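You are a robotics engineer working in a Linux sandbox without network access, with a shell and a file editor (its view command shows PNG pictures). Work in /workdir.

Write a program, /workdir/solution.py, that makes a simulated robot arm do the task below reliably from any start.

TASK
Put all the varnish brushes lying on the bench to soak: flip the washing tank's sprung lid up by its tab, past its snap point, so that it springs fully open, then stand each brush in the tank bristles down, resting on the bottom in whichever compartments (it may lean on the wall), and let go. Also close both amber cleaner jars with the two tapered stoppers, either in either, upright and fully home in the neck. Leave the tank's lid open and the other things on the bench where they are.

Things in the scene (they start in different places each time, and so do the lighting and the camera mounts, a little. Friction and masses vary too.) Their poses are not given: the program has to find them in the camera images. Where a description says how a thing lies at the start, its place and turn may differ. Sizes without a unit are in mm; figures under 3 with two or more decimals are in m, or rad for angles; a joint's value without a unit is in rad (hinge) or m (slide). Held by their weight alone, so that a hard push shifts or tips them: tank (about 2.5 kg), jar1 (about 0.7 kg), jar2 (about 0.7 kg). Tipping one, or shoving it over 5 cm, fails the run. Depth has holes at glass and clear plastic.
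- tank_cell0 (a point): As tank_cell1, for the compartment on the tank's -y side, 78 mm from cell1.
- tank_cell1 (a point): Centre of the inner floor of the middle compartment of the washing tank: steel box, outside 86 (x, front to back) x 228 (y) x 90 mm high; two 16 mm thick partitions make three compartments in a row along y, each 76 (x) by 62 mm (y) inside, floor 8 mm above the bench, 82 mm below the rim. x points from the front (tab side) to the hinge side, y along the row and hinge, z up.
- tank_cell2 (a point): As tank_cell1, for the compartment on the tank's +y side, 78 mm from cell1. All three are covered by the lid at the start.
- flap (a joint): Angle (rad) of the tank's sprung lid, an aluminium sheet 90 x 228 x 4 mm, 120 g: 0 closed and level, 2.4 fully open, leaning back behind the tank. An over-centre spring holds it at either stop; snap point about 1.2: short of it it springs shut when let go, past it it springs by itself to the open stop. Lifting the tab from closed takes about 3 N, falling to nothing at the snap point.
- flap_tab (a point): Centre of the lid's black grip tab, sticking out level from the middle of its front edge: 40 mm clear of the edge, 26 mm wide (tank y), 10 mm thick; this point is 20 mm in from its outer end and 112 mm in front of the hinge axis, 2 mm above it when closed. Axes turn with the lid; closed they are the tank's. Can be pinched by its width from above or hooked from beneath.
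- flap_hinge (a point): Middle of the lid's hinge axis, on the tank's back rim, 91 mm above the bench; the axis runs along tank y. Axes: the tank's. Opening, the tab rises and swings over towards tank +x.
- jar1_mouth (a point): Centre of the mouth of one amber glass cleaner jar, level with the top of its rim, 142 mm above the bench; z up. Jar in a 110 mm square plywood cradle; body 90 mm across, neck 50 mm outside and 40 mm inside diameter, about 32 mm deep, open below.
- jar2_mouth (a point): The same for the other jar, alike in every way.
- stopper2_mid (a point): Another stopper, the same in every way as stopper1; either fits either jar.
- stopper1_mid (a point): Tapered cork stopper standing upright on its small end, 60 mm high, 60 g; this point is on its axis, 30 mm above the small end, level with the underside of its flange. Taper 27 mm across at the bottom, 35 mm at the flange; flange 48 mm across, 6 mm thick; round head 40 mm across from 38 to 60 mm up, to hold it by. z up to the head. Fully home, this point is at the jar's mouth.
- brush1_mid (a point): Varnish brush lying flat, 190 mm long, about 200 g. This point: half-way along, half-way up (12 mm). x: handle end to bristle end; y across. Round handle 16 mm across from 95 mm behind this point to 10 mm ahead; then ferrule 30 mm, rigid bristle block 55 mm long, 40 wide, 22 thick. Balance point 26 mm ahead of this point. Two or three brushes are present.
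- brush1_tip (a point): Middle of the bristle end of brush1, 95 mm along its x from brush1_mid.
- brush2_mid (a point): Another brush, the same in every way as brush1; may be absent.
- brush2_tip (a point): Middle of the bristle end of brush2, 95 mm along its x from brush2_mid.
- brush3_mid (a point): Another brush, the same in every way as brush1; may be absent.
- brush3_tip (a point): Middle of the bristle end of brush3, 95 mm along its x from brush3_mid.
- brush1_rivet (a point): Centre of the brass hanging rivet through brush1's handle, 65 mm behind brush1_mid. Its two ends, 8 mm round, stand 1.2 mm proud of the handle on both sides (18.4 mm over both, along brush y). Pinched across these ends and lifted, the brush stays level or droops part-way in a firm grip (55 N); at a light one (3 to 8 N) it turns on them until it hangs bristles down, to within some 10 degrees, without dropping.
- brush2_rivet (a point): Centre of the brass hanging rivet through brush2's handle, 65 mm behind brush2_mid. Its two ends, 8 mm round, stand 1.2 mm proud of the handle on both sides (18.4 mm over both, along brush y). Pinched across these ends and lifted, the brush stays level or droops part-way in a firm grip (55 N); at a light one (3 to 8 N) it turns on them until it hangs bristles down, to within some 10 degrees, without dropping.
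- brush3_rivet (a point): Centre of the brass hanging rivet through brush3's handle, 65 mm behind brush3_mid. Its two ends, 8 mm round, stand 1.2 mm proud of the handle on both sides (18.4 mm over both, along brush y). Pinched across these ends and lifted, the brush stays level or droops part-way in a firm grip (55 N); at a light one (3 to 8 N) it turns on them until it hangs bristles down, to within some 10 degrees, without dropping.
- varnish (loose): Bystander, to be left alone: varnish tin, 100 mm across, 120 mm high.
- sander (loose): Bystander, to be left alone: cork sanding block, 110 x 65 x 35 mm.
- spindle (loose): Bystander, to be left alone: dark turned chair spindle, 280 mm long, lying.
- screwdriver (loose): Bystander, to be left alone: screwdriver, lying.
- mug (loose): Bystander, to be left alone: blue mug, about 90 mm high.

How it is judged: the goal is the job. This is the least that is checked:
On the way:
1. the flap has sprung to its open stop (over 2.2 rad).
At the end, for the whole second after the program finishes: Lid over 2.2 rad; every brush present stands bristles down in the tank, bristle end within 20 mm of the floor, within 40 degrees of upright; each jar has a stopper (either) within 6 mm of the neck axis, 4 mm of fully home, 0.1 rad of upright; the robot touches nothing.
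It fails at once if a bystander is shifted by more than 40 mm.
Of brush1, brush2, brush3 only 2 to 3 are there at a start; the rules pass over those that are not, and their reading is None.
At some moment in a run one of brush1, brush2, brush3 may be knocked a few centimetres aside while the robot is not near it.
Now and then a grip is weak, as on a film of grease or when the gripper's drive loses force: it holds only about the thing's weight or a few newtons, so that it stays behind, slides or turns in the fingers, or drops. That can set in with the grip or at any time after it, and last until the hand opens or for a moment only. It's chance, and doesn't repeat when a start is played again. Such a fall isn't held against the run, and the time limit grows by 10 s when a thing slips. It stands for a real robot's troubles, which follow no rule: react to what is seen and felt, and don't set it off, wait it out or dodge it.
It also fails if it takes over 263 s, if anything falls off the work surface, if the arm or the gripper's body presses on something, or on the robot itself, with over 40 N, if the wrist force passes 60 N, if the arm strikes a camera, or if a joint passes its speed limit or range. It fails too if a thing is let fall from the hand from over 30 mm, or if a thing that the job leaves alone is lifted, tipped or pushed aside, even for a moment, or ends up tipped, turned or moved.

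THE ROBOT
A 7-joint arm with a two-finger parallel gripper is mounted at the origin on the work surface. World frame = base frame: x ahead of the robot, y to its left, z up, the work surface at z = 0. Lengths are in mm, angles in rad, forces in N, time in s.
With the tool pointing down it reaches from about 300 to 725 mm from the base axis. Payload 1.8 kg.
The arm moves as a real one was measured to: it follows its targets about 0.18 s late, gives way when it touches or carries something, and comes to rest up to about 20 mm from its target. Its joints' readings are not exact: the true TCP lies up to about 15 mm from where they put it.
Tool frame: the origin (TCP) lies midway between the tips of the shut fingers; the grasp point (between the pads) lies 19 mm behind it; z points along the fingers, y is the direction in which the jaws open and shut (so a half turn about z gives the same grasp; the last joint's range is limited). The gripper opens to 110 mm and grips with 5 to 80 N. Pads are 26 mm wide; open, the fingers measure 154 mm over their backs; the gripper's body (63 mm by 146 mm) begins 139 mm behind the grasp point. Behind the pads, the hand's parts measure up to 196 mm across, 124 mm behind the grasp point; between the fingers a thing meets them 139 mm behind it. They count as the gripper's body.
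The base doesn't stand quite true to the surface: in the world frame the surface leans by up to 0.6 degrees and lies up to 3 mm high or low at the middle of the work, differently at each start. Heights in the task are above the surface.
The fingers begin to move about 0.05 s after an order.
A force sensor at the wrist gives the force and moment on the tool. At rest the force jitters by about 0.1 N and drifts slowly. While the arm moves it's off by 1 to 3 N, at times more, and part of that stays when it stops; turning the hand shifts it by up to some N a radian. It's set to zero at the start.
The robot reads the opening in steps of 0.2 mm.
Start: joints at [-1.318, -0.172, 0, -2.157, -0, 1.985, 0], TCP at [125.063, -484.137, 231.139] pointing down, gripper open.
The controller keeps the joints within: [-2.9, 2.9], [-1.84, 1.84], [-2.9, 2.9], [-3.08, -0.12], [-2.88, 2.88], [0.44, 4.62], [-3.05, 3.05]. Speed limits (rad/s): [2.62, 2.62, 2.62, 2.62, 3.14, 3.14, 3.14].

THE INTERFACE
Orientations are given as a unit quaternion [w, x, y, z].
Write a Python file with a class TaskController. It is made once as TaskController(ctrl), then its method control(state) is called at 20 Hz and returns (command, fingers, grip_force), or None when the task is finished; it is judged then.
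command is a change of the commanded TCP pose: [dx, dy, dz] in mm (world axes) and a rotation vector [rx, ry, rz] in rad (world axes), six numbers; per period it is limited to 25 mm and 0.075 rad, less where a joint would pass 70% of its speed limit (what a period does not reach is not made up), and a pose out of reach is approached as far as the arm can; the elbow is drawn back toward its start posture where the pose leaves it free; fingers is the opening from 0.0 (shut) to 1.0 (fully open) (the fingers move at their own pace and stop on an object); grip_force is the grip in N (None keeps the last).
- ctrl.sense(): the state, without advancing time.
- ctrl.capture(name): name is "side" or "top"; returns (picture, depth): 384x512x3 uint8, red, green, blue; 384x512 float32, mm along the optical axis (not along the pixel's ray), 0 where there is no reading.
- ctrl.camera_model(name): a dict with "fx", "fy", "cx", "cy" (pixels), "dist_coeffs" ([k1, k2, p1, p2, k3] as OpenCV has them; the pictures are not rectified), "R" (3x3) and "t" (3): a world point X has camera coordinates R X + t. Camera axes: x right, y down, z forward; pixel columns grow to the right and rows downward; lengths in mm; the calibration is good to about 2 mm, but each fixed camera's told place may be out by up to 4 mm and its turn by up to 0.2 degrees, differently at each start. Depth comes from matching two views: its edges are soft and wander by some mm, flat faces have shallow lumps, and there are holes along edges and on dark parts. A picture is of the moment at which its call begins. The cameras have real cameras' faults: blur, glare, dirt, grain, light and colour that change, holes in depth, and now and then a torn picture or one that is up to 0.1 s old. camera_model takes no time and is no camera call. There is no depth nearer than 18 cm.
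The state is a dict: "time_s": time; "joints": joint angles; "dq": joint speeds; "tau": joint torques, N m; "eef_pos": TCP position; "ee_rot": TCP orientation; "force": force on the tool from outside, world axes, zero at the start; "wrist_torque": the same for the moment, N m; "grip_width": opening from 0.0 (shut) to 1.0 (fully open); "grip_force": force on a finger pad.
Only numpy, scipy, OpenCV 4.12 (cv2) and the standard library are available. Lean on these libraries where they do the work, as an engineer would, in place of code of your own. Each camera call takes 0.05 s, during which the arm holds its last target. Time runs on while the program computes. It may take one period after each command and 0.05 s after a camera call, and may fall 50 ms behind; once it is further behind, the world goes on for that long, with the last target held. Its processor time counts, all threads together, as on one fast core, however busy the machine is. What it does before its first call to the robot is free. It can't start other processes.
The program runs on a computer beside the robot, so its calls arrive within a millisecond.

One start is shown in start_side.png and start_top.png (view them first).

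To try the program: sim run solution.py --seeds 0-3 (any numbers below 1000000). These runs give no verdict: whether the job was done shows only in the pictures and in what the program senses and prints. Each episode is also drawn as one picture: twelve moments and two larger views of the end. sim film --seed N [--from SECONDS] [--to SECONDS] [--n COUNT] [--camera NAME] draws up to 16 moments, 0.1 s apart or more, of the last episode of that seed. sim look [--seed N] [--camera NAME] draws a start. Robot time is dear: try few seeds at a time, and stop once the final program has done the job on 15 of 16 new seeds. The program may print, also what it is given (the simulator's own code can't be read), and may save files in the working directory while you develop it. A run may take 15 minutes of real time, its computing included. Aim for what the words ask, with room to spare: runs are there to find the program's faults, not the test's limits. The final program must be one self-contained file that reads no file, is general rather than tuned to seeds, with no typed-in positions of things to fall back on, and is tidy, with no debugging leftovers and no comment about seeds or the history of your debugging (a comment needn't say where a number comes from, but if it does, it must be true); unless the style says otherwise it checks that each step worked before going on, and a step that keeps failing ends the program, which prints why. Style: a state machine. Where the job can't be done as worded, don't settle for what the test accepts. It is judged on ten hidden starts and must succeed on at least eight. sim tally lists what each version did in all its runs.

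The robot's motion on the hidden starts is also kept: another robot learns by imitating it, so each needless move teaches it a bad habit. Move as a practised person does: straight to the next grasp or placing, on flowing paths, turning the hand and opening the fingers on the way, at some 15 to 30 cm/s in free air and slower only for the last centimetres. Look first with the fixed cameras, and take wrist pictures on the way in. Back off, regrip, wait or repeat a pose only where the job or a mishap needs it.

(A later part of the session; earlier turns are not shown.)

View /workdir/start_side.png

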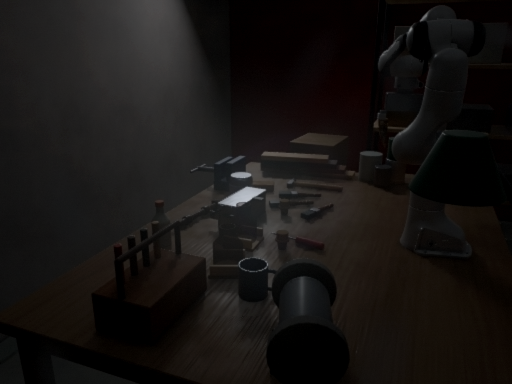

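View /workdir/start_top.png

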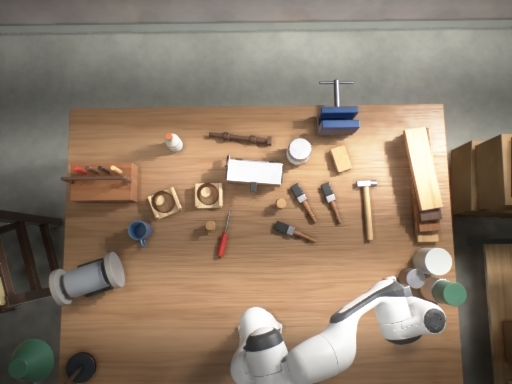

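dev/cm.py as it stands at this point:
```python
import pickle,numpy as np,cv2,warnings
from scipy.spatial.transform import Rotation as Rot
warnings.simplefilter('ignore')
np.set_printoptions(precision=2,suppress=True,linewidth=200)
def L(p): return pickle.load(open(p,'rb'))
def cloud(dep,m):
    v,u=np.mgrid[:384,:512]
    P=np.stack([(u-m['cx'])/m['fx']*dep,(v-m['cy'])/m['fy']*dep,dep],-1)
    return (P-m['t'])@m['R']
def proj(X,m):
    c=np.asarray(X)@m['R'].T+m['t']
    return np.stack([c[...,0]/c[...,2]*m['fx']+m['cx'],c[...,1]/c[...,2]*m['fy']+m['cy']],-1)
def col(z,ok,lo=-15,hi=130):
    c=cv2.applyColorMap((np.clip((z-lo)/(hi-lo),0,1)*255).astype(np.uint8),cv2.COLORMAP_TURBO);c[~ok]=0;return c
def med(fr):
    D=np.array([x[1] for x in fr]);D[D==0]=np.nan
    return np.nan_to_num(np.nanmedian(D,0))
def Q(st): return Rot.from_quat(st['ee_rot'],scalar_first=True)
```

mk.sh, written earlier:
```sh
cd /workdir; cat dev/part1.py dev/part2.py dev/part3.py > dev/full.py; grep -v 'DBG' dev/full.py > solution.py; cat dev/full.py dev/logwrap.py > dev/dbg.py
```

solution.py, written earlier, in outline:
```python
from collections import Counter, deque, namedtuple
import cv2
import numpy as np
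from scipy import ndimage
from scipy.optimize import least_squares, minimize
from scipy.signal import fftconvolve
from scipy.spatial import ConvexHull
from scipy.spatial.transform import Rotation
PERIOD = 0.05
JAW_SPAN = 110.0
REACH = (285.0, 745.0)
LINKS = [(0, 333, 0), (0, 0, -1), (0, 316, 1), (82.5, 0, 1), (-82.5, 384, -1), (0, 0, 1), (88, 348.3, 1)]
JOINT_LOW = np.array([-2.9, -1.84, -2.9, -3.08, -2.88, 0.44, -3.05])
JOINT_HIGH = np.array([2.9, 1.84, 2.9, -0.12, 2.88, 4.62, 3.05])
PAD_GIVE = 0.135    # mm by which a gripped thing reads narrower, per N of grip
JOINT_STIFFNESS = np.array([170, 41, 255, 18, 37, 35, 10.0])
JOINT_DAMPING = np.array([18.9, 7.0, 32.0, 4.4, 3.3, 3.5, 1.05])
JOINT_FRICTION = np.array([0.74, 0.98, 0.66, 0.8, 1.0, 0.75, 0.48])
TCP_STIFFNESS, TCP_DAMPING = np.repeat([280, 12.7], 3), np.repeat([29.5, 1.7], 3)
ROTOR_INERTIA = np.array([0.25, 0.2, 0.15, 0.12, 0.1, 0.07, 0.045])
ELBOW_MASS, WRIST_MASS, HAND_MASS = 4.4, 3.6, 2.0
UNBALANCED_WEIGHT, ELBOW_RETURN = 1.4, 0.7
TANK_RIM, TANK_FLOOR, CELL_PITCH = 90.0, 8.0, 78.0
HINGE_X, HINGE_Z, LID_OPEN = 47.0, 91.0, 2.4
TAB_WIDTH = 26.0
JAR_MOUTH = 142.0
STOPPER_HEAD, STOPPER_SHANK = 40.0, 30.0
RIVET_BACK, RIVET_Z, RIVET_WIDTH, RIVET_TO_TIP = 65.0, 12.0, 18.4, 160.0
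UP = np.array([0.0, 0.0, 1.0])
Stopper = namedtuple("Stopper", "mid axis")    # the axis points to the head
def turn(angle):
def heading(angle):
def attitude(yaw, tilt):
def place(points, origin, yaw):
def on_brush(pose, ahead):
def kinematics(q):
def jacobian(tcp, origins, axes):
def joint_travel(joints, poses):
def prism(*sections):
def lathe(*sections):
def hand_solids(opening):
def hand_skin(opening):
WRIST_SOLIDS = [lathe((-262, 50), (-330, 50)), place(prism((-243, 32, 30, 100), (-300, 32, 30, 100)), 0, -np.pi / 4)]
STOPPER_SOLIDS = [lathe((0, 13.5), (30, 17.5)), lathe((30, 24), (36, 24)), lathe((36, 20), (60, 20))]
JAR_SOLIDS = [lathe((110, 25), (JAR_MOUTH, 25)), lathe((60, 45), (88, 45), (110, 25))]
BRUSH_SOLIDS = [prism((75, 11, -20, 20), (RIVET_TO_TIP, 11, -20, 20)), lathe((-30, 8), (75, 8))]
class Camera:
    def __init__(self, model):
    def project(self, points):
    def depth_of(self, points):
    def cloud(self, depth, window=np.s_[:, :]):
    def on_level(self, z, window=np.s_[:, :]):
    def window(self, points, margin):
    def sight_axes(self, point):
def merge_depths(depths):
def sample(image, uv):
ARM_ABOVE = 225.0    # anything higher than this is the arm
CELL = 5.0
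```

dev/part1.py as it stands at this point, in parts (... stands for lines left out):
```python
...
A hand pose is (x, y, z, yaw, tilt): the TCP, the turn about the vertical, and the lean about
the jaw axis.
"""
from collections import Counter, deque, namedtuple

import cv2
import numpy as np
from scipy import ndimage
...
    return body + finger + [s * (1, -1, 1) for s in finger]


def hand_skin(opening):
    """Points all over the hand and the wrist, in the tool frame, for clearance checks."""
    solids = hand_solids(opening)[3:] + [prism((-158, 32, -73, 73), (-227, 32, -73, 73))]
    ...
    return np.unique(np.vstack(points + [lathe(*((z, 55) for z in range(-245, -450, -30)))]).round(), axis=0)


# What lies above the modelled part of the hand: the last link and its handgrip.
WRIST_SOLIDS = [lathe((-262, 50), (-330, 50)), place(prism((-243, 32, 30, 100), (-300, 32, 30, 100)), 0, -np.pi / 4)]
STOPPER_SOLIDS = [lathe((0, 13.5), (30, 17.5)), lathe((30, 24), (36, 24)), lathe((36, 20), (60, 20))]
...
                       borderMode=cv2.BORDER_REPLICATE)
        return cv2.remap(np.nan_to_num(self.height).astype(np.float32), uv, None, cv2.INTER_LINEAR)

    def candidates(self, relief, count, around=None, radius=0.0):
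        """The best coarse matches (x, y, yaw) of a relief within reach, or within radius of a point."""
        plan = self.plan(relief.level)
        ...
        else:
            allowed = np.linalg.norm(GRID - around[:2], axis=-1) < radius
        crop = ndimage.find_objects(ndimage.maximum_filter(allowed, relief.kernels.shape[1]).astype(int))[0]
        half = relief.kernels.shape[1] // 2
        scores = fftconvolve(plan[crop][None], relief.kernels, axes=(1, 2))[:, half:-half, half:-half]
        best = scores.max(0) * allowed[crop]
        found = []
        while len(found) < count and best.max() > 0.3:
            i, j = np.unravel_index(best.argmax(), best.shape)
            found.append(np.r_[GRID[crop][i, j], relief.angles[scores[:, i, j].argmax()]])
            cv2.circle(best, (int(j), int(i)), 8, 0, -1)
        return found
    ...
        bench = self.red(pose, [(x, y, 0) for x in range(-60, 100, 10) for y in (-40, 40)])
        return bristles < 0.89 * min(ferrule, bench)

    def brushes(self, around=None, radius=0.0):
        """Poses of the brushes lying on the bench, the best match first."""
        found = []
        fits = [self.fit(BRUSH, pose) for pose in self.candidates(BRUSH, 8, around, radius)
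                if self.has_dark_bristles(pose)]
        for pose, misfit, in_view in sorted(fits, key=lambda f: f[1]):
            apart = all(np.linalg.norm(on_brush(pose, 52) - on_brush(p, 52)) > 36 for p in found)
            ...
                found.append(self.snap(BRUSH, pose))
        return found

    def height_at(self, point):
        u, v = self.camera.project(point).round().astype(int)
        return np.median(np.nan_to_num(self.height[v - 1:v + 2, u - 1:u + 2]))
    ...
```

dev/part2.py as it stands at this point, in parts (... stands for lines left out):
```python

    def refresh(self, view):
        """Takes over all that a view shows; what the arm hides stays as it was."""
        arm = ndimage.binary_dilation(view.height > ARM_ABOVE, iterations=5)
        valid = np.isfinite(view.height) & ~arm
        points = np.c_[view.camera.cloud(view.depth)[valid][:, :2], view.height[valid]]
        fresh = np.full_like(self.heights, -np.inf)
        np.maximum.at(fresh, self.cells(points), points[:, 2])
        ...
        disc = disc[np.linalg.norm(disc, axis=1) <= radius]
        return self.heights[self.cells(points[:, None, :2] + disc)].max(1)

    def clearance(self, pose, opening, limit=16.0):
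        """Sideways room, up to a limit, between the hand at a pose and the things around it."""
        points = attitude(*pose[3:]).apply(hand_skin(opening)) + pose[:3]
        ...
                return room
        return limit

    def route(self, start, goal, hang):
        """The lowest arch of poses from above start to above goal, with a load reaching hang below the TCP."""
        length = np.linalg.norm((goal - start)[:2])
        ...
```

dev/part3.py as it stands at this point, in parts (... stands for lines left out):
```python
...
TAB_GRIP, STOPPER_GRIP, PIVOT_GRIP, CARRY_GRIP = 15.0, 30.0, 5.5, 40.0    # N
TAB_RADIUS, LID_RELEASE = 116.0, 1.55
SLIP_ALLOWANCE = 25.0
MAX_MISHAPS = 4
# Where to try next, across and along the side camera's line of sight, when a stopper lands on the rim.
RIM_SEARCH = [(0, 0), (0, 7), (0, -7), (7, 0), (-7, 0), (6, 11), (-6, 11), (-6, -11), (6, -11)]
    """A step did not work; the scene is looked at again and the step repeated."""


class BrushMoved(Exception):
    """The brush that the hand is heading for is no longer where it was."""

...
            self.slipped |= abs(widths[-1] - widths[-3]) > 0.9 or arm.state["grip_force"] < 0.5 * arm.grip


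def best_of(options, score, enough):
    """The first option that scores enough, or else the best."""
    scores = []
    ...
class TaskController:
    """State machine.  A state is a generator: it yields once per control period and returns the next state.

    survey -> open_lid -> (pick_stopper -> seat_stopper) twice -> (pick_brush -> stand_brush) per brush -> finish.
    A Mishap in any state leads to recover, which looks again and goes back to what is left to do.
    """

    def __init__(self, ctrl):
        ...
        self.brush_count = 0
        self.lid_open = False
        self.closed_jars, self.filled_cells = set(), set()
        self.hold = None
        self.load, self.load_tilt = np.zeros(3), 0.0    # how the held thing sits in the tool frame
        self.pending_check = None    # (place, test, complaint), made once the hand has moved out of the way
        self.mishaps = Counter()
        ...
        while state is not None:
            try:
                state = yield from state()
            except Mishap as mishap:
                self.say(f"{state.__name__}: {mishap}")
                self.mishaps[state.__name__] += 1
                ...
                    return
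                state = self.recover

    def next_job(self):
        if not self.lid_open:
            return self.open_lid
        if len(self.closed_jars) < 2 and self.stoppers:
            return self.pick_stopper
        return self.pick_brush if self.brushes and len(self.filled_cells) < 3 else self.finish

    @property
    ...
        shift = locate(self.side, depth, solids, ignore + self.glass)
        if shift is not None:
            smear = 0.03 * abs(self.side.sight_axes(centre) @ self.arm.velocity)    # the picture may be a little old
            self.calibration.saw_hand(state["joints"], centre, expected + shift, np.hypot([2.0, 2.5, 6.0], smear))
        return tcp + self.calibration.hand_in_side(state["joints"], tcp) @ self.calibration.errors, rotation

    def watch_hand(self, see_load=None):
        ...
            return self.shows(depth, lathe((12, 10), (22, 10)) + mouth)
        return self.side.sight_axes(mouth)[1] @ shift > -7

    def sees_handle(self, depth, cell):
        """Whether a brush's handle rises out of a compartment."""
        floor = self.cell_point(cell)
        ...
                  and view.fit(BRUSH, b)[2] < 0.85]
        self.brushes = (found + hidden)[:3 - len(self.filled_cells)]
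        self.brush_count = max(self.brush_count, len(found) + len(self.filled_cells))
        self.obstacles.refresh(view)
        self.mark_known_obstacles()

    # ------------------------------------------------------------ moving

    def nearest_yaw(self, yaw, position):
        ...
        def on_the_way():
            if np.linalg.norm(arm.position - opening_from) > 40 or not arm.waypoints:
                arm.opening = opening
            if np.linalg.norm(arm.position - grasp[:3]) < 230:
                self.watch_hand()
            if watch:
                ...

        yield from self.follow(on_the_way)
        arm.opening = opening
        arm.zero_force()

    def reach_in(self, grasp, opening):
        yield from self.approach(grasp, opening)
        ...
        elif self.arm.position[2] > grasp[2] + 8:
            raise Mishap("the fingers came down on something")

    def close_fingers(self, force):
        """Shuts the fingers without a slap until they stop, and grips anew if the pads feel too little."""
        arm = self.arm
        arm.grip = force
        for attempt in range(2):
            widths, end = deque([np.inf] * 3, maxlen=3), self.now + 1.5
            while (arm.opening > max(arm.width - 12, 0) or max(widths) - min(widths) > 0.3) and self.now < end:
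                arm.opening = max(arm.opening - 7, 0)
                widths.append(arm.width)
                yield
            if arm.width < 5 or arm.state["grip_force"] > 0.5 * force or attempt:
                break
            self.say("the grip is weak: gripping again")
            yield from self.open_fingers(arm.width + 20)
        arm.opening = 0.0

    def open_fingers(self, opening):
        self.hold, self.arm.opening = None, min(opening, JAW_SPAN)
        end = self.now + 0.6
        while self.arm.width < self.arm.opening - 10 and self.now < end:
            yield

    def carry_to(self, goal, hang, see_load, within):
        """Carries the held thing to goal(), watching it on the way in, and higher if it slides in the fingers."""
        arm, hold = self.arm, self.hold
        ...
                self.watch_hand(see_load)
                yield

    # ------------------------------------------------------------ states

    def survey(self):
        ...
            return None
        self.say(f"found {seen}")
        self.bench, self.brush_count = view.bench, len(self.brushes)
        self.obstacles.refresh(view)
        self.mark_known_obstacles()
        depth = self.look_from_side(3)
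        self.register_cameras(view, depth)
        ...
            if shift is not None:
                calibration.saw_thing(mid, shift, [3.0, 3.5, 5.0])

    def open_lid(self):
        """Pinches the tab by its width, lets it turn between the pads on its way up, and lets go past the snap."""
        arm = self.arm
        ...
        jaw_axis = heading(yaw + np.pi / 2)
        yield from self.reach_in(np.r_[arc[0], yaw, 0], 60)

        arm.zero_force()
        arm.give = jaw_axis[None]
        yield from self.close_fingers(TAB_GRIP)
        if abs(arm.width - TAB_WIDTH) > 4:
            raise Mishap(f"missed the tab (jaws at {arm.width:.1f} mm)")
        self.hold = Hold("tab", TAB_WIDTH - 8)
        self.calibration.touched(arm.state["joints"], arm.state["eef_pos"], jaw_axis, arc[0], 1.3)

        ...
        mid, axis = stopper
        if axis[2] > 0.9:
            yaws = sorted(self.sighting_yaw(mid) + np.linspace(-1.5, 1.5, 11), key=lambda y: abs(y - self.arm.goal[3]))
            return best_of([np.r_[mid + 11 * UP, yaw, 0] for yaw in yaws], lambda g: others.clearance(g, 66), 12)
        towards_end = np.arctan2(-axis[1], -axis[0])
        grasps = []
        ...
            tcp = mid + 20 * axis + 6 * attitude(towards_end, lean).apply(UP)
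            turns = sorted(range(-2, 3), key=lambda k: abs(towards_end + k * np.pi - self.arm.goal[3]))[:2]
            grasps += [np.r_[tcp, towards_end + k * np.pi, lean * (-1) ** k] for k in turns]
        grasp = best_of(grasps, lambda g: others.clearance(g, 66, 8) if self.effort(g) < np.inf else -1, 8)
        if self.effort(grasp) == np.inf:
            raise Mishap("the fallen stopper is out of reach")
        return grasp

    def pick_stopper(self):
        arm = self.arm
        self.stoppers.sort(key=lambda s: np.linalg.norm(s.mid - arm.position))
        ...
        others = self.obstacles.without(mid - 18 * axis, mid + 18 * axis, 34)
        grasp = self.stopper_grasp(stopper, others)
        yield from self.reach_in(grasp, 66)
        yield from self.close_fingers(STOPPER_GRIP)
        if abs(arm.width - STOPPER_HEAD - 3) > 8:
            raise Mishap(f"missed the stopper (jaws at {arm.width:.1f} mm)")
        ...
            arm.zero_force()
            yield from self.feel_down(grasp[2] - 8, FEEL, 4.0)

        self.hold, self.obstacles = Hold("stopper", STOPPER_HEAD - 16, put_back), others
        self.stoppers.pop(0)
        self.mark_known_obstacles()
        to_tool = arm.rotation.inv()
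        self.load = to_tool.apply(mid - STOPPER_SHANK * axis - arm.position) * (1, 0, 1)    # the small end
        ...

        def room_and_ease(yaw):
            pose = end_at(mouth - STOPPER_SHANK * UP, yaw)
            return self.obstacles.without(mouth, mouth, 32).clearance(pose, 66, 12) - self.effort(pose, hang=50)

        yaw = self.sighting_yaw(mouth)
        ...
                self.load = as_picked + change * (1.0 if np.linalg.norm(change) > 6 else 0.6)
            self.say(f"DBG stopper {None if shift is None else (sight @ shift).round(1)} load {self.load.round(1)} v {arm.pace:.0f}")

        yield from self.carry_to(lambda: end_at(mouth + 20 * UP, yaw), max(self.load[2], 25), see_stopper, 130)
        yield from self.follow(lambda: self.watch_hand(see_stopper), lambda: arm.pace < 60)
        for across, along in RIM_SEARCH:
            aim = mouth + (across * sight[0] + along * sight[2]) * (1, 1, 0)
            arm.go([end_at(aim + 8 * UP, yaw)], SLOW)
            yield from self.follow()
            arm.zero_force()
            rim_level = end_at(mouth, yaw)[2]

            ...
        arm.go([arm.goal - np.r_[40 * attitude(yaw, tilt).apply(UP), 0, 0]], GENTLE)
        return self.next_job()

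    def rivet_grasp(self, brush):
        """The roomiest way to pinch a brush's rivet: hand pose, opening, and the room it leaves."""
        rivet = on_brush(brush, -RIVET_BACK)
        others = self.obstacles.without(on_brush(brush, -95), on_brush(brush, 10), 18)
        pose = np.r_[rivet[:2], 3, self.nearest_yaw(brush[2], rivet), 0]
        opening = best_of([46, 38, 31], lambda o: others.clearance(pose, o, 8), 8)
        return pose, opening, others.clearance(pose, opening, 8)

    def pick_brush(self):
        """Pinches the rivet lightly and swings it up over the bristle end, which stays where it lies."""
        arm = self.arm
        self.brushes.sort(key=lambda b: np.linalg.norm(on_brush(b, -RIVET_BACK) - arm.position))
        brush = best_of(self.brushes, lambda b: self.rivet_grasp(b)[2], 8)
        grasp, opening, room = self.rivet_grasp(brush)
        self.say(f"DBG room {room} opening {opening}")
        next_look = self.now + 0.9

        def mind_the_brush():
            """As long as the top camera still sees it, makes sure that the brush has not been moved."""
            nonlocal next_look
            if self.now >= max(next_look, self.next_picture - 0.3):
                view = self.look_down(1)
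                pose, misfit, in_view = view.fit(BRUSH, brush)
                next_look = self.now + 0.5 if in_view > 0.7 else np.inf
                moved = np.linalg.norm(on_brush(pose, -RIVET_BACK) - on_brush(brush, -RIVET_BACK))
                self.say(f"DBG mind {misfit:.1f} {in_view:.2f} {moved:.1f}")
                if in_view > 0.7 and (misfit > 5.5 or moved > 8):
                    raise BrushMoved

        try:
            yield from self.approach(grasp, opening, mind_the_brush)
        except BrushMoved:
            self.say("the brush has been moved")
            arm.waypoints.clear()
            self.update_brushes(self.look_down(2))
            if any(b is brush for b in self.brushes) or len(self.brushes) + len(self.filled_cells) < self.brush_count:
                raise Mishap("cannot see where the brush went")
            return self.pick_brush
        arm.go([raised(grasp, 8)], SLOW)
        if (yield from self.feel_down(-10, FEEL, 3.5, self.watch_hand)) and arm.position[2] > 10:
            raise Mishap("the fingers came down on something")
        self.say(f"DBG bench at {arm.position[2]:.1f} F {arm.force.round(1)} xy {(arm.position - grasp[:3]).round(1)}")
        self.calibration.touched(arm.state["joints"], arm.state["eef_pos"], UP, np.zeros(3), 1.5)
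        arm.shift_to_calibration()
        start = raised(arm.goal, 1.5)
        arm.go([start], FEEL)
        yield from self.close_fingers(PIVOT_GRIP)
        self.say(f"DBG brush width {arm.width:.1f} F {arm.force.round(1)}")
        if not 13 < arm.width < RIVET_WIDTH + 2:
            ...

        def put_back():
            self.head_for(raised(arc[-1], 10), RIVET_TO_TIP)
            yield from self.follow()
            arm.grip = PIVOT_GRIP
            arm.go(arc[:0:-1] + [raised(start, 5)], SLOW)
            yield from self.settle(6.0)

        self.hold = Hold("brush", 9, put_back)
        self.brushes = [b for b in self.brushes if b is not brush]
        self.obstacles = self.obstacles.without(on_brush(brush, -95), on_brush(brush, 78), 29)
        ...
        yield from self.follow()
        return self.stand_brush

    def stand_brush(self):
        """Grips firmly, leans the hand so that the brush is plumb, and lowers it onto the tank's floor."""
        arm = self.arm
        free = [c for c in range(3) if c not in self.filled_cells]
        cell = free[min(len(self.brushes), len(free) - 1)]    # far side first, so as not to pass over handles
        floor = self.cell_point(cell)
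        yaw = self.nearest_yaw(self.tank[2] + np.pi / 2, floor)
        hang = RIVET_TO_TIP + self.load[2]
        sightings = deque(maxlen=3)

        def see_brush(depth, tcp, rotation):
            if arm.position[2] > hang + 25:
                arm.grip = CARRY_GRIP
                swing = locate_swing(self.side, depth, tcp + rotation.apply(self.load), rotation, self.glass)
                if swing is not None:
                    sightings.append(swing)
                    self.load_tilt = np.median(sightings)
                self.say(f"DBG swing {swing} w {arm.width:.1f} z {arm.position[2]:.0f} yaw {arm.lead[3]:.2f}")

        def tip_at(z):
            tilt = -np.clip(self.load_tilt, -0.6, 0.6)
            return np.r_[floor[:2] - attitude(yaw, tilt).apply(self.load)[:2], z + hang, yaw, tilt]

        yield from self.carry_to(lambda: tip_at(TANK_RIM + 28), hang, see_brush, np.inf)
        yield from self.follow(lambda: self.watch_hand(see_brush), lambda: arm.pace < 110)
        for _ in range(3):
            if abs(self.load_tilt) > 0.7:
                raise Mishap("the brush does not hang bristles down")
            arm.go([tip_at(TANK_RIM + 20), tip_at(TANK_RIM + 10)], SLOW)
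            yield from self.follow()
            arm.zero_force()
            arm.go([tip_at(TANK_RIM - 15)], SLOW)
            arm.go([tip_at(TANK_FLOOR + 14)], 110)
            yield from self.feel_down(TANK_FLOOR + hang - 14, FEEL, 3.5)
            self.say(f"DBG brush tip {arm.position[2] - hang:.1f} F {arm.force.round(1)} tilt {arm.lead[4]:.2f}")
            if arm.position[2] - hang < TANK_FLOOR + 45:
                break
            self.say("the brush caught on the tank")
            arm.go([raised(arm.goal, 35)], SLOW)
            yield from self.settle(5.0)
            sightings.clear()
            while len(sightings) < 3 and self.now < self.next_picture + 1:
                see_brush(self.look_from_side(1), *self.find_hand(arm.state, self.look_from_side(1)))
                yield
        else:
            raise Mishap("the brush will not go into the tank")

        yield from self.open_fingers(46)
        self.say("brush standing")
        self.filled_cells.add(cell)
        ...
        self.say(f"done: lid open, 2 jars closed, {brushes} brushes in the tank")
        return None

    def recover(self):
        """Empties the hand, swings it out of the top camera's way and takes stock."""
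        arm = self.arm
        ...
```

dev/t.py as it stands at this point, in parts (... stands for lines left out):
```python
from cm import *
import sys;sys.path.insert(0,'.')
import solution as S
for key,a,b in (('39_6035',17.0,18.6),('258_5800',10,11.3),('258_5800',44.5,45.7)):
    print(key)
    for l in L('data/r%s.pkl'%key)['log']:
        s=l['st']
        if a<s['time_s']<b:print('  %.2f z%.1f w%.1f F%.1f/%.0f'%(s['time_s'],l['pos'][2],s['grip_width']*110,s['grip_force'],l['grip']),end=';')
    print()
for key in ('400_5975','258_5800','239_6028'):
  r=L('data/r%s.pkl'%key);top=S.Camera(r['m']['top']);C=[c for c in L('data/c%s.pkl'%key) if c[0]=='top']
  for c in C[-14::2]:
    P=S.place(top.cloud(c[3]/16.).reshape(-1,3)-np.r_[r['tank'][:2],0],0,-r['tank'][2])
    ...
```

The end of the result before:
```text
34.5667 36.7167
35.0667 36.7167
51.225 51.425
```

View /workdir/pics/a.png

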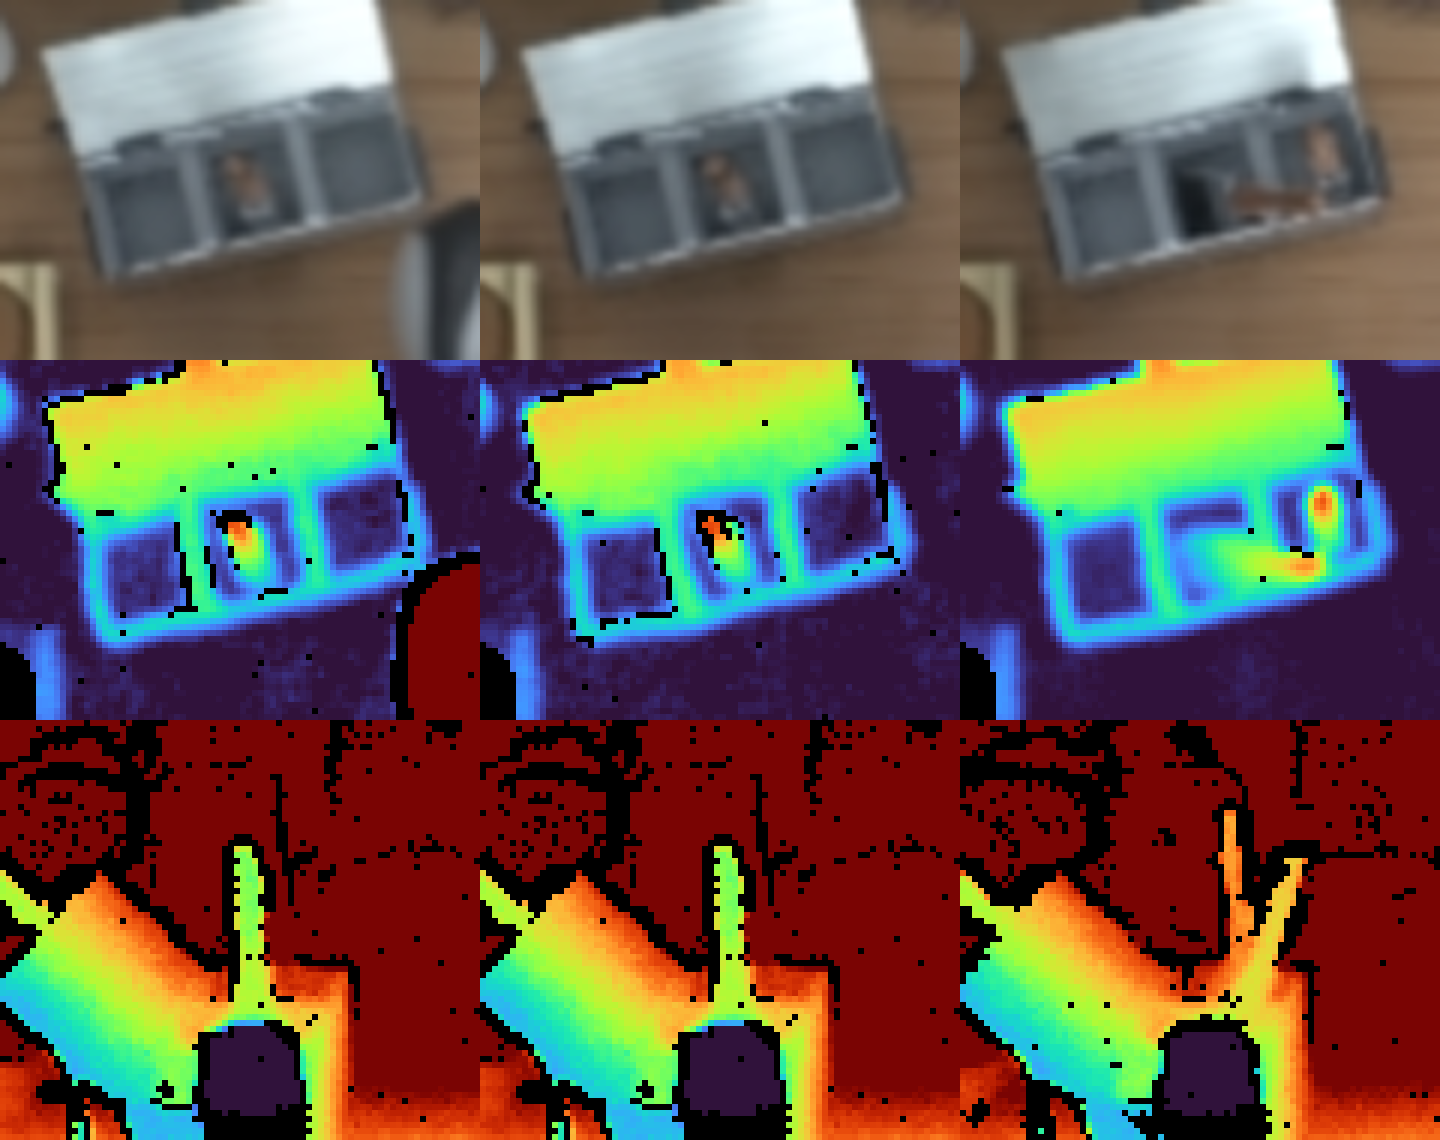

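```bash
cd /workdir; python3 - <<'E'
def sub(s,a,b,n=1):
    assert s.count(a)>=1,a
    return s.replace(a,b)
def between(s,a,b,new):
    i=s.index(a);j=s.index(b,i);return s[:i]+new+s[j:]
s=open('dev/part1.py').read()
s=sub(s,"from collections import Counter, deque, namedtuple\n","from collections import Counter, deque, namedtuple\nfrom functools import lru_cache\n")
s=between(s,"def hand_skin","# What lies above",'''@lru_cache
def hand_skin(opening):
    """Points all over the hand, the wrist and the space that the shutting fingertips sweep, in the tool frame."""
    solids = hand_solids(opening)[3:] + [prism((0, 13, -opening / 2, opening / 2)),
                                         prism((-158, 32, -73, 73), (-227, 32, -73, 73))]
    points = [np.linspace(s[:, None], s[None], 9).reshape(-1, 3) for s in solids]
    return np.unique(np.vstack(points + [lathe(*((z, 55) for z in range(-245, -450, -30)))]).round(), axis=0)


''')
s=sub(s,'''    def height_at(self''','''    def hidden(self):
        return np.isnan(self.height) | ndimage.binary_dilation(self.height > ARM_ABOVE, iterations=6)

    def changed(self, earlier, point, radius):
        """Whether low things near a point lie otherwise than in an earlier map of heights."""
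        window = self.camera.window(lathe((12, radius)) + np.r_[point[:2], 0], 0)
        near = np.linalg.norm(self.camera.on_level(12, window) - point[:2], axis=-1) < radius
        tall = ndimage.binary_dilation(np.fmax(self.height[window], earlier[window]) > 45, iterations=4)
        differs = ndimage.binary_opening(abs(self.height[window] - earlier[window]) > 10, np.ones((2, 2)))
        return np.sum(differs & near & ~tall) > 14

    def height_at(self''')
s=sub(s,'''    def hidden(self):
        return np.isnan(self.height) | ndimage.binary_dilation(self.height > ARM_ABOVE, iterations=6)
''','''    def in_view(self):
        """The pixels that show the bench and what is on it, and not the arm."""
        return np.isfinite(self.height) & ~ndimage.binary_dilation(self.height > ARM_ABOVE, iterations=6)
''')
s=sub(s,'''    def brushes(self, around=None, radius=0.0):''','''    def brushes(self):''')
s=sub(s,'''        fits = [self.fit(BRUSH, pose) for pose in self.candidates(BRUSH, 8, around, radius)
                if self.has_dark_bristles(pose)]''','''        fits = [self.fit(BRUSH, pose) for pose in self.candidates(BRUSH, 9) if self.has_dark_bristles(pose)]''')
s=between(s,"    def candidates(","        half = relief",'''    def candidates(self, relief, count):
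        """The best coarse matches (x, y, yaw) of a relief within reach."""
        plan = self.plan(relief.level)
        plan = np.where(plan > 1.4 * relief.top + 6, 0, plan.clip(0, relief.top))
        allowed = abs(np.linalg.norm(GRID, axis=-1) - np.mean(REACH)) < np.ptp(REACH) / 2 + 20
''')
s=sub(s,"fftconvolve(plan[crop][None]","fftconvolve(plan[None]");s=sub(s," * allowed[crop]"," * allowed");s=sub(s,"GRID[crop][i, j]","GRID[i, j]")
open('dev/part1.py','w').write(s)

s=open('dev/part2.py').read()
s=sub(s,'''        arm = ndimage.binary_dilation(view.height > ARM_ABOVE, iterations=5)
        valid = np.isfinite(view.height) & ~arm
''','''        valid = view.in_view()
''')
s=between(s,"    def clearance(","    def route(",'''    def clearance(self, pose, opening):
        """Sideways room between the hand at a pose and the things around it; negative if they overlap."""
        points = attitude(*pose[3:]).apply(hand_skin(opening)) + pose[:3]
        (i0, i1), (j0, j1) = self.cells(np.array([points.min(0) - 25, points.max(0) + 25]))
        heights, index = self.heights[i0:i1 + 1, j0:j1 + 1], (points[:, :2] - GRID[i0, j0]) / CELL
        levels, room = points[:, 2].clip(0) // 8 * 8, 25.0
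        for level in np.unique(levels[levels < heights.max()]):
            free = (heights <= level).astype(np.uint8)
            distance = cv2.distanceTransform(free, cv2.DIST_L2, 3) - cv2.distanceTransform(1 - free, cv2.DIST_L2, 3)
            room = min(room, CELL * sample(distance, index[levels == level, ::-1]).min() - 2)
        return room

''')
open('dev/part2.py','w').write(s)

s=open('dev/part3.py').read()
s=between(s,"class BrushMoved","def best_of",'''class WeakGrip(Exception):
    """The grip failed while the thing had hardly left its place, so it can be taken again there."""


class BrushMoved(Exception):
    """The brush that the hand is heading for, or its neighbour, is no longer where it was."""


class Hold:
    """A thing between the fingers; notices from the jaws when it slides or is gone."""

    def __init__(self, name, least_width, arm, grip_state, put_back=None):
        self.name, self.least_width, self.grip_state, self.put_back = name, least_width, grip_state, put_back
        self.origin, self.carried = arm.goal, 0.0
        self.readings = deque(maxlen=5)
        self.slipped = False

    def check(self, arm):
        self.carried = max(self.carried, np.linalg.norm(arm.position - self.origin[:3]))
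        self.readings.append((arm.grip, arm.width))
        grips, widths = np.transpose(self.readings)
        lost = arm.width < self.least_width
        weak = arm.state["grip_force"] < 0.5 * grips.min()
        if (lost and self.carried < 35) or (weak and self.carried < 10):
            raise WeakGrip
        if lost:
            raise Mishap(f"lost hold of the {self.name}")
        steady = len(grips) == self.readings.maxlen and np.ptp(grips) == 0
        self.slipped |= weak or (steady and abs(widths[-1] - widths[-2]) > 0.8)


''')
s=sub(s,'''    survey -> open_lid -> (pick_stopper -> seat_stopper) twice -> (pick_brush -> stand_brush) per brush -> finish.
    A Mishap in any state leads to recover, which looks again and goes back to what is left to do.
''','''    survey
    reach_tab -> lift_lid
    reach_stopper -> take_stopper -> seat_stopper    for each jar
    reach_brush -> lift_brush -> stand_brush         for each brush
    finish

    A grip that fails at lift-off leads to regrip.  Any other mishap leads to recover, which looks again and
    returns to what is left to do.  A state that keeps failing ends the program.
''')
s=between(s,"            except Mishap as mishap:","    def next_job",'''            except (Mishap, WeakGrip) as trouble:
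                weak = isinstance(trouble, WeakGrip)
                self.say(f"{state.__name__}: {f'weak grip on the {self.hold.name}' if weak else trouble}")
                self.mishaps[state.__name__] += 1
                if self.mishaps[state.__name__] > MAX_MISHAPS:
                    self.say(f"giving up: {state.__name__} keeps failing")
                    return
                state = self.regrip if weak else self.recover

''')
s=sub(s,"return self.open_lid","return self.reach_tab");s=sub(s,"return self.pick_stopper","return self.reach_stopper");s=sub(s,"return self.pick_brush","return self.reach_brush")
s=sub(s,"        self.hold = None\n        self.load,","        self.ground = None    # the latest heights that the top camera saw in each pixel\n        self.target = self.hold = None\n        self.load,")
s=sub(s,"MAX_MISHAPS = 4","MAX_MISHAPS = 5")
s=sub(s,"""            self.calibration.saw_hand(state["joints"], centre, expected + shift, np.hypot([2.0, 2.5, 6.0], smear))
""","""            sigmas = np.hypot([2.0, 5.0 if self.hold else 2.5, 6.0], smear)
            self.calibration.saw_hand(state["joints"], centre, expected + shift, sigmas)
""")
s=between(s,"    def sees_handle(","    # ------------------------------------------------------------ moving",'''    def in_tank_frame(self, camera, depth, cell):
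        """The points that a camera sees above the tank, from the middle of a compartment's floor."""
        floor = self.cell_point(cell)
        if camera is self.side:
            floor = floor + self.calibration.thing_in_side(floor)
        window = camera.window(floor + lathe((80, 130), (195, 130)), 0)
        return place(camera.cloud(depth, window).reshape(-1, 3) - floor, 0, -self.tank[2]).T

    def sees_brush_standing(self, depth, cell):
        """Whether a handle rises from a compartment, upright or leaning; it may be behind another."""
        x, y, z = self.in_tank_frame(self.side, depth, cell)
        spread = 36 + 0.6 * (z - 82)
        inside = (abs(x) < np.minimum(spread, 70)) & (abs(y) < spread) & (z > 115) & (z < 160)
        self.say(f"DBG handle {cell} {inside.sum()}")
        return inside.sum() > 10 or self.shows(depth, self.cell_point(cell) + np.outer(range(115, 160, 4), UP))

    def cell_looks_filled(self, view, cell):
        """Whether something stands in the middle of a compartment, seen from above."""
        x, y, z = self.in_tank_frame(self.top, view.depth, cell)
        inside = (abs(x) < 24) & (abs(y) < 19) & (z < ARM_ABOVE)
        self.say(f"DBG filled {cell} {inside.sum()} {np.sum(inside & (z > 30))}")
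        return np.sum(inside & (z > 30)) > max(0.35 * inside.sum(), 20)

    def remember(self, view):
        self.ground = np.where(view.in_view(), view.height, np.nan if self.ground is None else self.ground)
        self.obstacles.refresh(view)
        self.mark_known_obstacles()

    def update_brushes(self, view):
        """The brushes that a view shows on the bench, and the known ones that the arm hides in it."""
        found = view.brushes()
        hidden = [b for b in self.brushes if all(np.linalg.norm(on_brush(b, 52) - on_brush(f, 52)) > 36 for f in found)
                  and view.fit(BRUSH, b)[2] < 0.85 and not view.changed(self.ground, on_brush(b, 0), 90)]
        self.brushes = (found + hidden)[:3 - len(self.filled_cells)]
        self.brush_count = min(max(self.brush_count, len(found) + len(self.filled_cells)), 3)
        self.remember(view)

''')
s=sub(s,"""        self.obstacles.refresh(view)
        self.mark_known_obstacles()
        depth = self.look_from_side(3)""","""        self.remember(view)
        depth = self.look_from_side(3)""")
s=sub(s,"grasp[:3]) < 230","grasp[:3]) < 170")
s=between(s,"    def close_fingers","    def open_fingers",'''    def close_fingers(self, force):
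        """Shuts the fingers without a slap, until they stop."""
        arm = self.arm
        arm.grip, widths, end = force, deque([np.inf] * 3, maxlen=3), self.now + 1.5
        while (arm.opening > max(arm.width - 12, 0) or max(widths) - min(widths) > 0.3) and self.now < end:
            arm.opening = max(arm.opening - 7, 0)
            widths.append(arm.width)
            yield
        arm.opening = 0.0

''')
s=between(s,"    def carry_to","    # ------------------------------------------------------------ states",'''    def carry_to(self, goal, hang, see_load, sightings):
        """Carries the held thing to goal(), watching it on the way in, and higher if it slides in the fingers."""
        arm, hold = self.arm, self.hold

        def watch():
            if np.linalg.norm(arm.position - goal()[:3]) < 110 + 1.2 * hang:
                self.watch_hand(see_load)

        self.head_for(goal(), hang)
        yield from self.follow(watch, lambda: hold.slipped or not arm.waypoints and arm.pace < 90)
        if hold.slipped:
            self.say(f"the {hold.name} slid in the fingers")
            arm.waypoints.clear()
            self.head_for(raised(goal(), SLIP_ALLOWANCE), hang + SLIP_ALLOWANCE)
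            yield from self.follow(until=lambda: arm.arrived)
            yield from self.study_load(see_load, sightings)

    def study_load(self, see_load, sightings):
        """Measures afresh, at rest, how the held thing sits."""
        sightings.clear()
        for _ in range(3):
            self.next_picture = 0.0
            self.watch_hand(see_load)
            yield

''')
s=between(s,"    def open_lid","        arm.zero_force()\n        arm.give = jaw",'''    def tab_path(self):
        """Where the TCP goes to swing the tab from shut to past the snap point."""
        return [self.lid_points(angle, [TAB_RADIUS], [0])[0] - 9 * UP for angle in np.linspace(0, LID_RELEASE, 16)]

    def reach_tab(self):
        tab = self.tab_path()[0]
        yield from self.reach_in(np.r_[tab, self.nearest_yaw(self.tank[2], tab), 0], 60)
        return self.lift_lid

    def lift_lid(self):
        """Pinches the tab by its width, lets it turn between the pads on its way up, and lets go past the snap."""
        arm = self.arm
        arc, hinge, yaw = self.tab_path(), self.tank_point([HINGE_X, 0, HINGE_Z - 9]), arm.goal[3]
        jaw_axis = heading(yaw + np.pi / 2)
''')
s=sub(s,'Hold("tab", TAB_WIDTH - 8)','Hold("tab", TAB_WIDTH - 8, arm, self.lift_lid)')
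s=sub(s,"others.clearance(g, 66), 12)","others.clearance(g, 66), 12)");s=sub(s,"others.clearance(g, 66, 8) if self.effort(g) < np.inf else -1, 8)","others.clearance(g, 66) if self.effort(g) < np.inf else -np.inf, 6)")
s=between(s,"    def pick_stopper","        yield from self.close_fingers(STOPPER_GRIP)",'''    def around_stopper(self, stopper):
        return self.obstacles.without(stopper.mid - 18 * stopper.axis, stopper.mid + 18 * stopper.axis, 34)

    def reach_stopper(self):
        self.target = min(self.stoppers, key=lambda s: np.linalg.norm(s.mid - self.arm.position))
        yield from self.reach_in(self.stopper_grasp(self.target, self.around_stopper(self.target)), 66)
        return self.take_stopper

    def take_stopper(self):
        arm = self.arm
        (mid, axis), grasp = self.target, arm.goal
''')
s=sub(s,'''        self.hold, self.obstacles = Hold("stopper", STOPPER_HEAD - 16, put_back), others
        self.stoppers.pop(0)
''','''        self.hold = Hold("stopper", STOPPER_HEAD - 16, arm, self.take_stopper, put_back)
        self.stoppers = [s for s in self.stoppers if s is not self.target]
        self.obstacles = self.around_stopper(self.target)
''')
s=sub(s,".clearance(pose, 66, 12) - self.effort(pose, hang=50)",".clearance(pose, 66) - 3 * self.effort(pose, hang=50)")
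s=sub(s,'''see_stopper, 130)
        yield from self.follow(lambda: self.watch_hand(see_stopper), lambda: arm.pace < 60)
''','''see_stopper, sightings)
''')
s=between(s,"    def rivet_grasp","        arm.go([raised(grasp, 8)], SLOW)",'''    def rivet_grasp(self, brush):
        """The roomiest way to pinch a brush's rivet: hand pose, opening, and the room it leaves."""
        others = self.obstacles.without(on_brush(brush, -95), on_brush(brush, 10), 18)
        for other in self.brushes:
            if other is not brush:
                others.add(place([(x, y, 20) for x in range(-95, 11, 3) for y in (-5, 0, 5)],
                                 np.r_[other[:2], 0], other[2]))
        yaw = self.nearest_yaw(brush[2], on_brush(brush, -RIVET_BACK))
        options = [(np.r_[on_brush(brush, along - RIVET_BACK)[:2], 1, yaw, 0], opening)
                   for along in (0, 5, -5) for opening in (46, 38, 30)]
        pose, opening = best_of(options, lambda o: others.clearance(*o) + 0.2 * (o[1] - 46), 5)
        return pose, opening, others.clearance(pose, opening)

    def reach_brush(self):
        """Brings the fingertips down either side of the rivet until they feel the bench."""
        arm = self.arm
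        self.brushes.sort(key=lambda b: np.linalg.norm(on_brush(b, -RIVET_BACK) - arm.position))
        self.target = brush = best_of(self.brushes, lambda b: self.rivet_grasp(b)[2], 5)
        grasp, opening, room = self.rivet_grasp(brush)
        self.say(f"DBG room {room:.1f} opening {opening}")
        next_look = self.now + 1.3

        def mind_the_brush():
            """As long as the top camera sees it, makes sure that nothing has been moved there."""
            nonlocal next_look
            if self.now >= max(next_look, self.next_picture - 0.3):
                view = self.look_down(1)
                next_look = self.now + 0.6 if np.linalg.norm(arm.position - grasp[:3]) > 180 else np.inf
                if view.changed(self.ground, on_brush(brush, -20), 110):
                    raise BrushMoved

        try:
            yield from self.approach(grasp, opening, mind_the_brush)
        except BrushMoved:
            self.say("a brush has been moved")
            arm.waypoints.clear()
            self.update_brushes(self.look_down(2))
            if len(self.brushes) + len(self.filled_cells) < self.brush_count:
                raise Mishap("cannot see where the brush went") from None
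            return self.next_job()
''')
s=sub(s,'''        start = raised(arm.goal, 1.5)
        arm.go([start], FEEL)
''','''        arm.go([raised(arm.goal, 1.5)], FEEL)
        return self.lift_brush

    def lift_brush(self):
        """Pinches the rivet lightly and swings it up over the bristle end, which stays where it lies."""
        arm = self.arm
        brush, start = self.target, arm.goal
''')
s=sub(s,"arm.go([raised(grasp, 8)], SLOW)","arm.go([raised(grasp, 12)], SLOW)")
s=sub(s,'Hold("brush", 9, put_back)','Hold("brush", 9, arm, self.lift_brush, put_back)')
s=sub(s,'''        yield from self.follow()
        return self.stand_brush''','''        yield from self.follow()
        return self.stand_brush''')
s=between(s,"    def stand_brush","        yield from self.open_fingers(46)",'''    def stand_brush(self):
        """Grips firmly, leans the hand so that the brush is plumb, and lowers it onto the tank's floor."""
        arm = self.arm
        free = [c for c in range(3) if c not in self.filled_cells]
        cell = free[-1] if self.brushes else free[0]    # the far end first, so as not to pass over handles
        floor = self.cell_point(cell)
        yaw = self.nearest_yaw(self.tank[2] + np.pi / 2, floor)
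        hang = RIVET_TO_TIP + self.load[2]
        sightings = deque(maxlen=5)

        def see_brush(depth, tcp, rotation):
            swing = locate_swing(self.side, depth, tcp + rotation.apply(self.load), rotation, self.glass)
            if swing is not None:
                sightings.append(swing)
                self.load_tilt = np.median(sightings)
            self.say(f"DBG swing {swing} w {arm.width:.1f} z {arm.position[2]:.0f} yaw {arm.lead[3]:.2f}")

        def tip_at(z):
            tilt = -np.clip(self.load_tilt, -0.6, 0.6)
            return np.r_[floor[:2] - attitude(yaw, tilt).apply(self.load)[:2], z + hang, yaw, tilt]

        self.head_for(tip_at(TANK_RIM + 28), hang)
        yield from self.follow(until=lambda: arm.position[2] > hang + 20 or arm.arrived)
        arm.grip = CARRY_GRIP
        arm.waypoints.clear()
        yield from self.carry_to(lambda: tip_at(TANK_RIM + 28), hang, see_brush, sightings)
        for aside in (0, 12, -12):
            if abs(self.load_tilt) > 0.7:
                raise Mishap("the brush does not hang bristles down")
            floor = self.cell_point(cell) + aside * heading(self.tank[2])
            arm.go([tip_at(TANK_RIM + 20), tip_at(TANK_RIM + 10)], SLOW)
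            yield from self.follow()
            arm.zero_force()
            arm.go([tip_at(TANK_RIM - 15)], SLOW)
            arm.go([tip_at(TANK_FLOOR + 22)], 110)
            yield from self.feel_down(TANK_FLOOR + hang - 14, FEEL, 3.5)
            self.say(f"DBG brush tip {arm.position[2] - hang:.1f} F {arm.force.round(1)} tilt {arm.lead[4]:.2f}")
            if arm.position[2] - hang < TANK_FLOOR + 45:
                break
            self.say("the brush caught on the way in")
            arm.go([raised(arm.goal, 35)], SLOW)
            yield from self.settle(5.0)
            yield from self.study_load(see_brush, sightings)
        else:
            raise Mishap("the brush will not go into the tank")

''')
s=s[:s.index("    def recover(self):")]+'''    def regrip(self):
        """Returns to where the thing was taken, and opens the fingers for a fresh grip."""
        arm, hold = self.arm, self.hold
        self.hold = None
        arm.waypoints.clear()
        if len(arm.give):
            arm.stiffen()
        opening = hold.least_width + 36
        if arm.width < hold.least_width:
            yield from self.open_fingers(opening)
        arm.go([hold.origin], SLOW)
        yield from self.feel_down(hold.origin[2], SLOW, 5.0)
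        if arm.position[2] > hold.origin[2] + 8:
            raise Mishap("the fingers came down on something")
        yield from self.open_fingers(opening)
        arm.go([hold.origin], FEEL)
        yield from self.settle(2.5)
        return hold.grip_state

    def recover(self):
        """Empties the hand, swings it out of the top camera's way and takes stock."""
        arm = self.arm
        arm.waypoints.clear()
        if len(arm.give):
            arm.stiffen()
        self.pending_check = None
        if self.hold and self.hold.put_back and arm.width >= self.hold.least_width:
            yield from self.hold.put_back()
        yield from self.open_fingers(max(arm.opening, arm.width + 22))
        arm.go([raised(arm.goal, 30)], GENTLE)
        here = np.arctan2(arm.position[1], arm.position[0])
        away = 1 if len(self.closed_jars) == 2 else -1
        for azimuth in np.clip([here + 0.75 * away, away, -away], -1.1, 0.9):
            lookout = 400 * heading(azimuth) + 220 * UP
            self.head_for(np.r_[lookout, self.nearest_yaw(azimuth, lookout), 0], 30)
            yield from self.follow(until=lambda: arm.arrived)
            if self.take_stock():
                break
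        else:
            if self.next_job() == self.finish:
                self.say("giving up: what is left to do cannot be found lying where it can be taken")
                return None
        return self.next_job()

    def take_stock(self):
        """Finds anew what is done and what is left; returns whether everything is accounted for."""
        view, depth = self.look_down(6), self.look_from_side(3)
        shut_tank = view.tank()
        if shut_tank is not None:
            self.tank = shut_tank
        self.lid_open = shut_tank is None and self.sees_lid_open(depth)

        stoppers = []
        for i, jar in enumerate(self.jars):
            top = view.height_at(np.r_[jar, JAR_MOUTH + 32])
            if top > ARM_ABOVE:
                continue
            self.closed_jars.discard(i)
            if top < JAR_MOUTH:
                self.jars[i] = next((j for j in view.jars() if np.linalg.norm(j - jar) < 60), jar)
            elif self.sees_stopper_home(depth, i):
                self.closed_jars.add(i)
            else:
                stoppers.append(Stopper(np.r_[jar, top - STOPPER_SHANK], UP))
        wanted = 2 - len(self.closed_jars)
        if len(stoppers) < wanted:
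            stoppers += view.stoppers(fallen_too=True)
            stoppers += [s for s in self.stoppers if view.fit(STOPPER, np.r_[s.mid[:2], 0])[2] < 0.7]
        self.stoppers = stoppers[:wanted]

        self.filled_cells = {c for c in self.filled_cells if self.sees_brush_standing(depth, c)}
        self.update_brushes(view)
        for cell in set(range(3)) - self.filled_cells:
            missing = self.brush_count - len(self.brushes) - len(self.filled_cells)
            if missing > 0 and self.cell_looks_filled(view, cell) and self.sees_brush_standing(depth, cell):
                self.filled_cells.add(cell)
        self.mark_known_obstacles()
        self.say(f"lid {'open' if self.lid_open else 'shut'}, {len(self.closed_jars)} jars closed, "
                 f"{len(self.filled_cells)} brushes standing; to pick up: {len(self.stoppers)} stoppers, "
                 f"{len(self.brushes)} brushes")
        return len(self.stoppers) == wanted and len(self.brushes) + len(self.filled_cells) >= self.brush_count
'''
open('dev/part3.py','w').write(s)
E
sh dev/mk.sh; python3 -c "import solution"; cat > dev/t.py <<'E'
from cm import *
import sys,time;sys.path.insert(0,'.')
import solution as S
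for key in ('400_5975','258_5800','239_6028','39_6035'):
  r=L('data/r%s.pkl'%key);top=S.Camera(r['m']['top']);C=[c for c in L('data/c%s.pkl'%key) if c[0]=='top']
  v=S.TopView(top,[(c[2],c[3]/16.) for c in C[:4]]);B=v.brushes();o=[]
  for c in C[4:]:
    w=S.TopView(top,[(c[2],c[3]/16.)],v.bench);o.append('%.0f:%s'%(c[1]['time_s'],''.join(str(int(w.changed(v.height,S.on_brush(b,-20),110))) for b in B)))
  print(key,*o)
  T=S.TaskController.__new__(S.TaskController);T.tank=r['tank'];T.top=top;T.side=None
  o=[]
  for c in C[-22::2]:
    q=[]
    for cell in range(3):
        x,y,z=T.in_tank_frame(top,c[3]/16.,cell);i=(abs(x)<24)&(abs(y)<19)&(z<225);q.append('%d/%d'%((i&(z>30)).sum(),i.sum()))
    o.append('%.0f:'%c[1]['time_s']+','.join(q))
  print(*o)
  ob=S.Obstacles(np.zeros(S.GRID.shape[:2],np.float32));ob.refresh(v);t=time.time()
  print([round(ob.without(S.on_brush(b,-95),S.on_brush(b,10),18).clearance(np.r_[S.on_brush(b,-65)[:2],1,b[2],0],46),1) for b in B],time.time()-t)
E
python3 dev/t.py
```

```text
400_5975 20:00 20:00 21:00 22:00 22:00 23:00 23:00 24:00 24:00 33:11 33:11 34:11 34:11 35:11 35:11 43:11 43:11 47:11 47:11 47:11 47:11 47:11 47:11 51:11 51:11 51:11 51:11 51:11 51:11 56:11 56:11 56:11 56:11 56:11 56:11 60:11 60:11 60:11 60:11 60:11 60:11
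47:62/79,74/75,0/88 47:70/87,67/71,0/85 51:64/79,74/79,0/88 51:62/75,78/84,0/86 51:60/76,65/70,0/85 56:59/78,68/73,0/85 56:69/85,73/78,0/88 56:64/78,78/84,0/82 60:74/89,58/65,0/82 60:59/79,73/79,0/79 60:59/75,73/81,0/81
[25.0, np.float32(23.6)] 0.015890121459960938
258_5800 14:000 14:000 14:000 15:000 15:000 15:000 31:000 31:000 32:000 32:000 33:011 33:011 34:011 34:011 34:011 40:011 40:011 40:011 40:011 40:011 40:011 40:011 41:011 41:011 42:011 42:011 43:011 50:011 50:011 50:011 50:011 50:011 50:011 51:011 51:011 52:011 52:011 53:011 53:011 54:011 63:111
40:0/91,0/80,0/84 40:0/94,0/82,0/83 41:0/93,0/87,0/85 42:0/95,0/89,0/86 50:0/93,0/88,0/85 50:0/92,0/89,0/83 50:0/93,0/84,0/85 51:0/91,0/83,0/84 52:0/93,0/80,0/84 53:0/92,0/80,0/83 54:1/90,0/84,0/85
[25.0, 25.0, np.float32(24.5)] 0.012132406234741211
239_6028 23:000 23:000 24:000 24:000 24:000 25:000 26:000 26:000 34:101 34:101 35:101 35:101 36:101 36:101 37:101 45:101 45:101 46:101 46:101 47:101 47:101 48:100 48:101 56:111 56:111
24:0/91,0/86,3/86 25:0/0,0/49,0/88 26:0/89,0/91,0/87 34:0/87,4/11,0/0 35:0/0,0/0,5/10 36:0/92,0/92,46/54 45:0/89,25/38,0/0 46:0/93,17/29,0/0 47:0/0,50/54,44/47 48:0/90,48/55,35/41 56:0/0,4/5,53/60
[25.0, 25.0, np.float32(8.8)] 0.010931253433227539
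39_6035 23:00 23:00 24:00 24:00 25:00 25:00 26:00 26:00 26:00 30:00 30:00 30:00 30:00 30:00 30:00 30:00 31:00 31:00 32:00 32:00 33:00 40:11 40:11 41:11 41:11 42:11 42:01 49:11 49:11
26:0/12,0/95,0/93 30:0/93,0/95,0/94 30:0/94,0/92,0/95 30:0/95,0/94,0/95 30:0/94,0/95,0/95 31:0/95,0/95,0/95 32:0/92,0/95,0/96 40:0/92,1/1,0/0 41:0/96,0/0,0/0 42:0/0,51/75,0/95 49:0/0,0/0,1/67
[np.float32(19.6), 25.0] 0.00804448127746582
```

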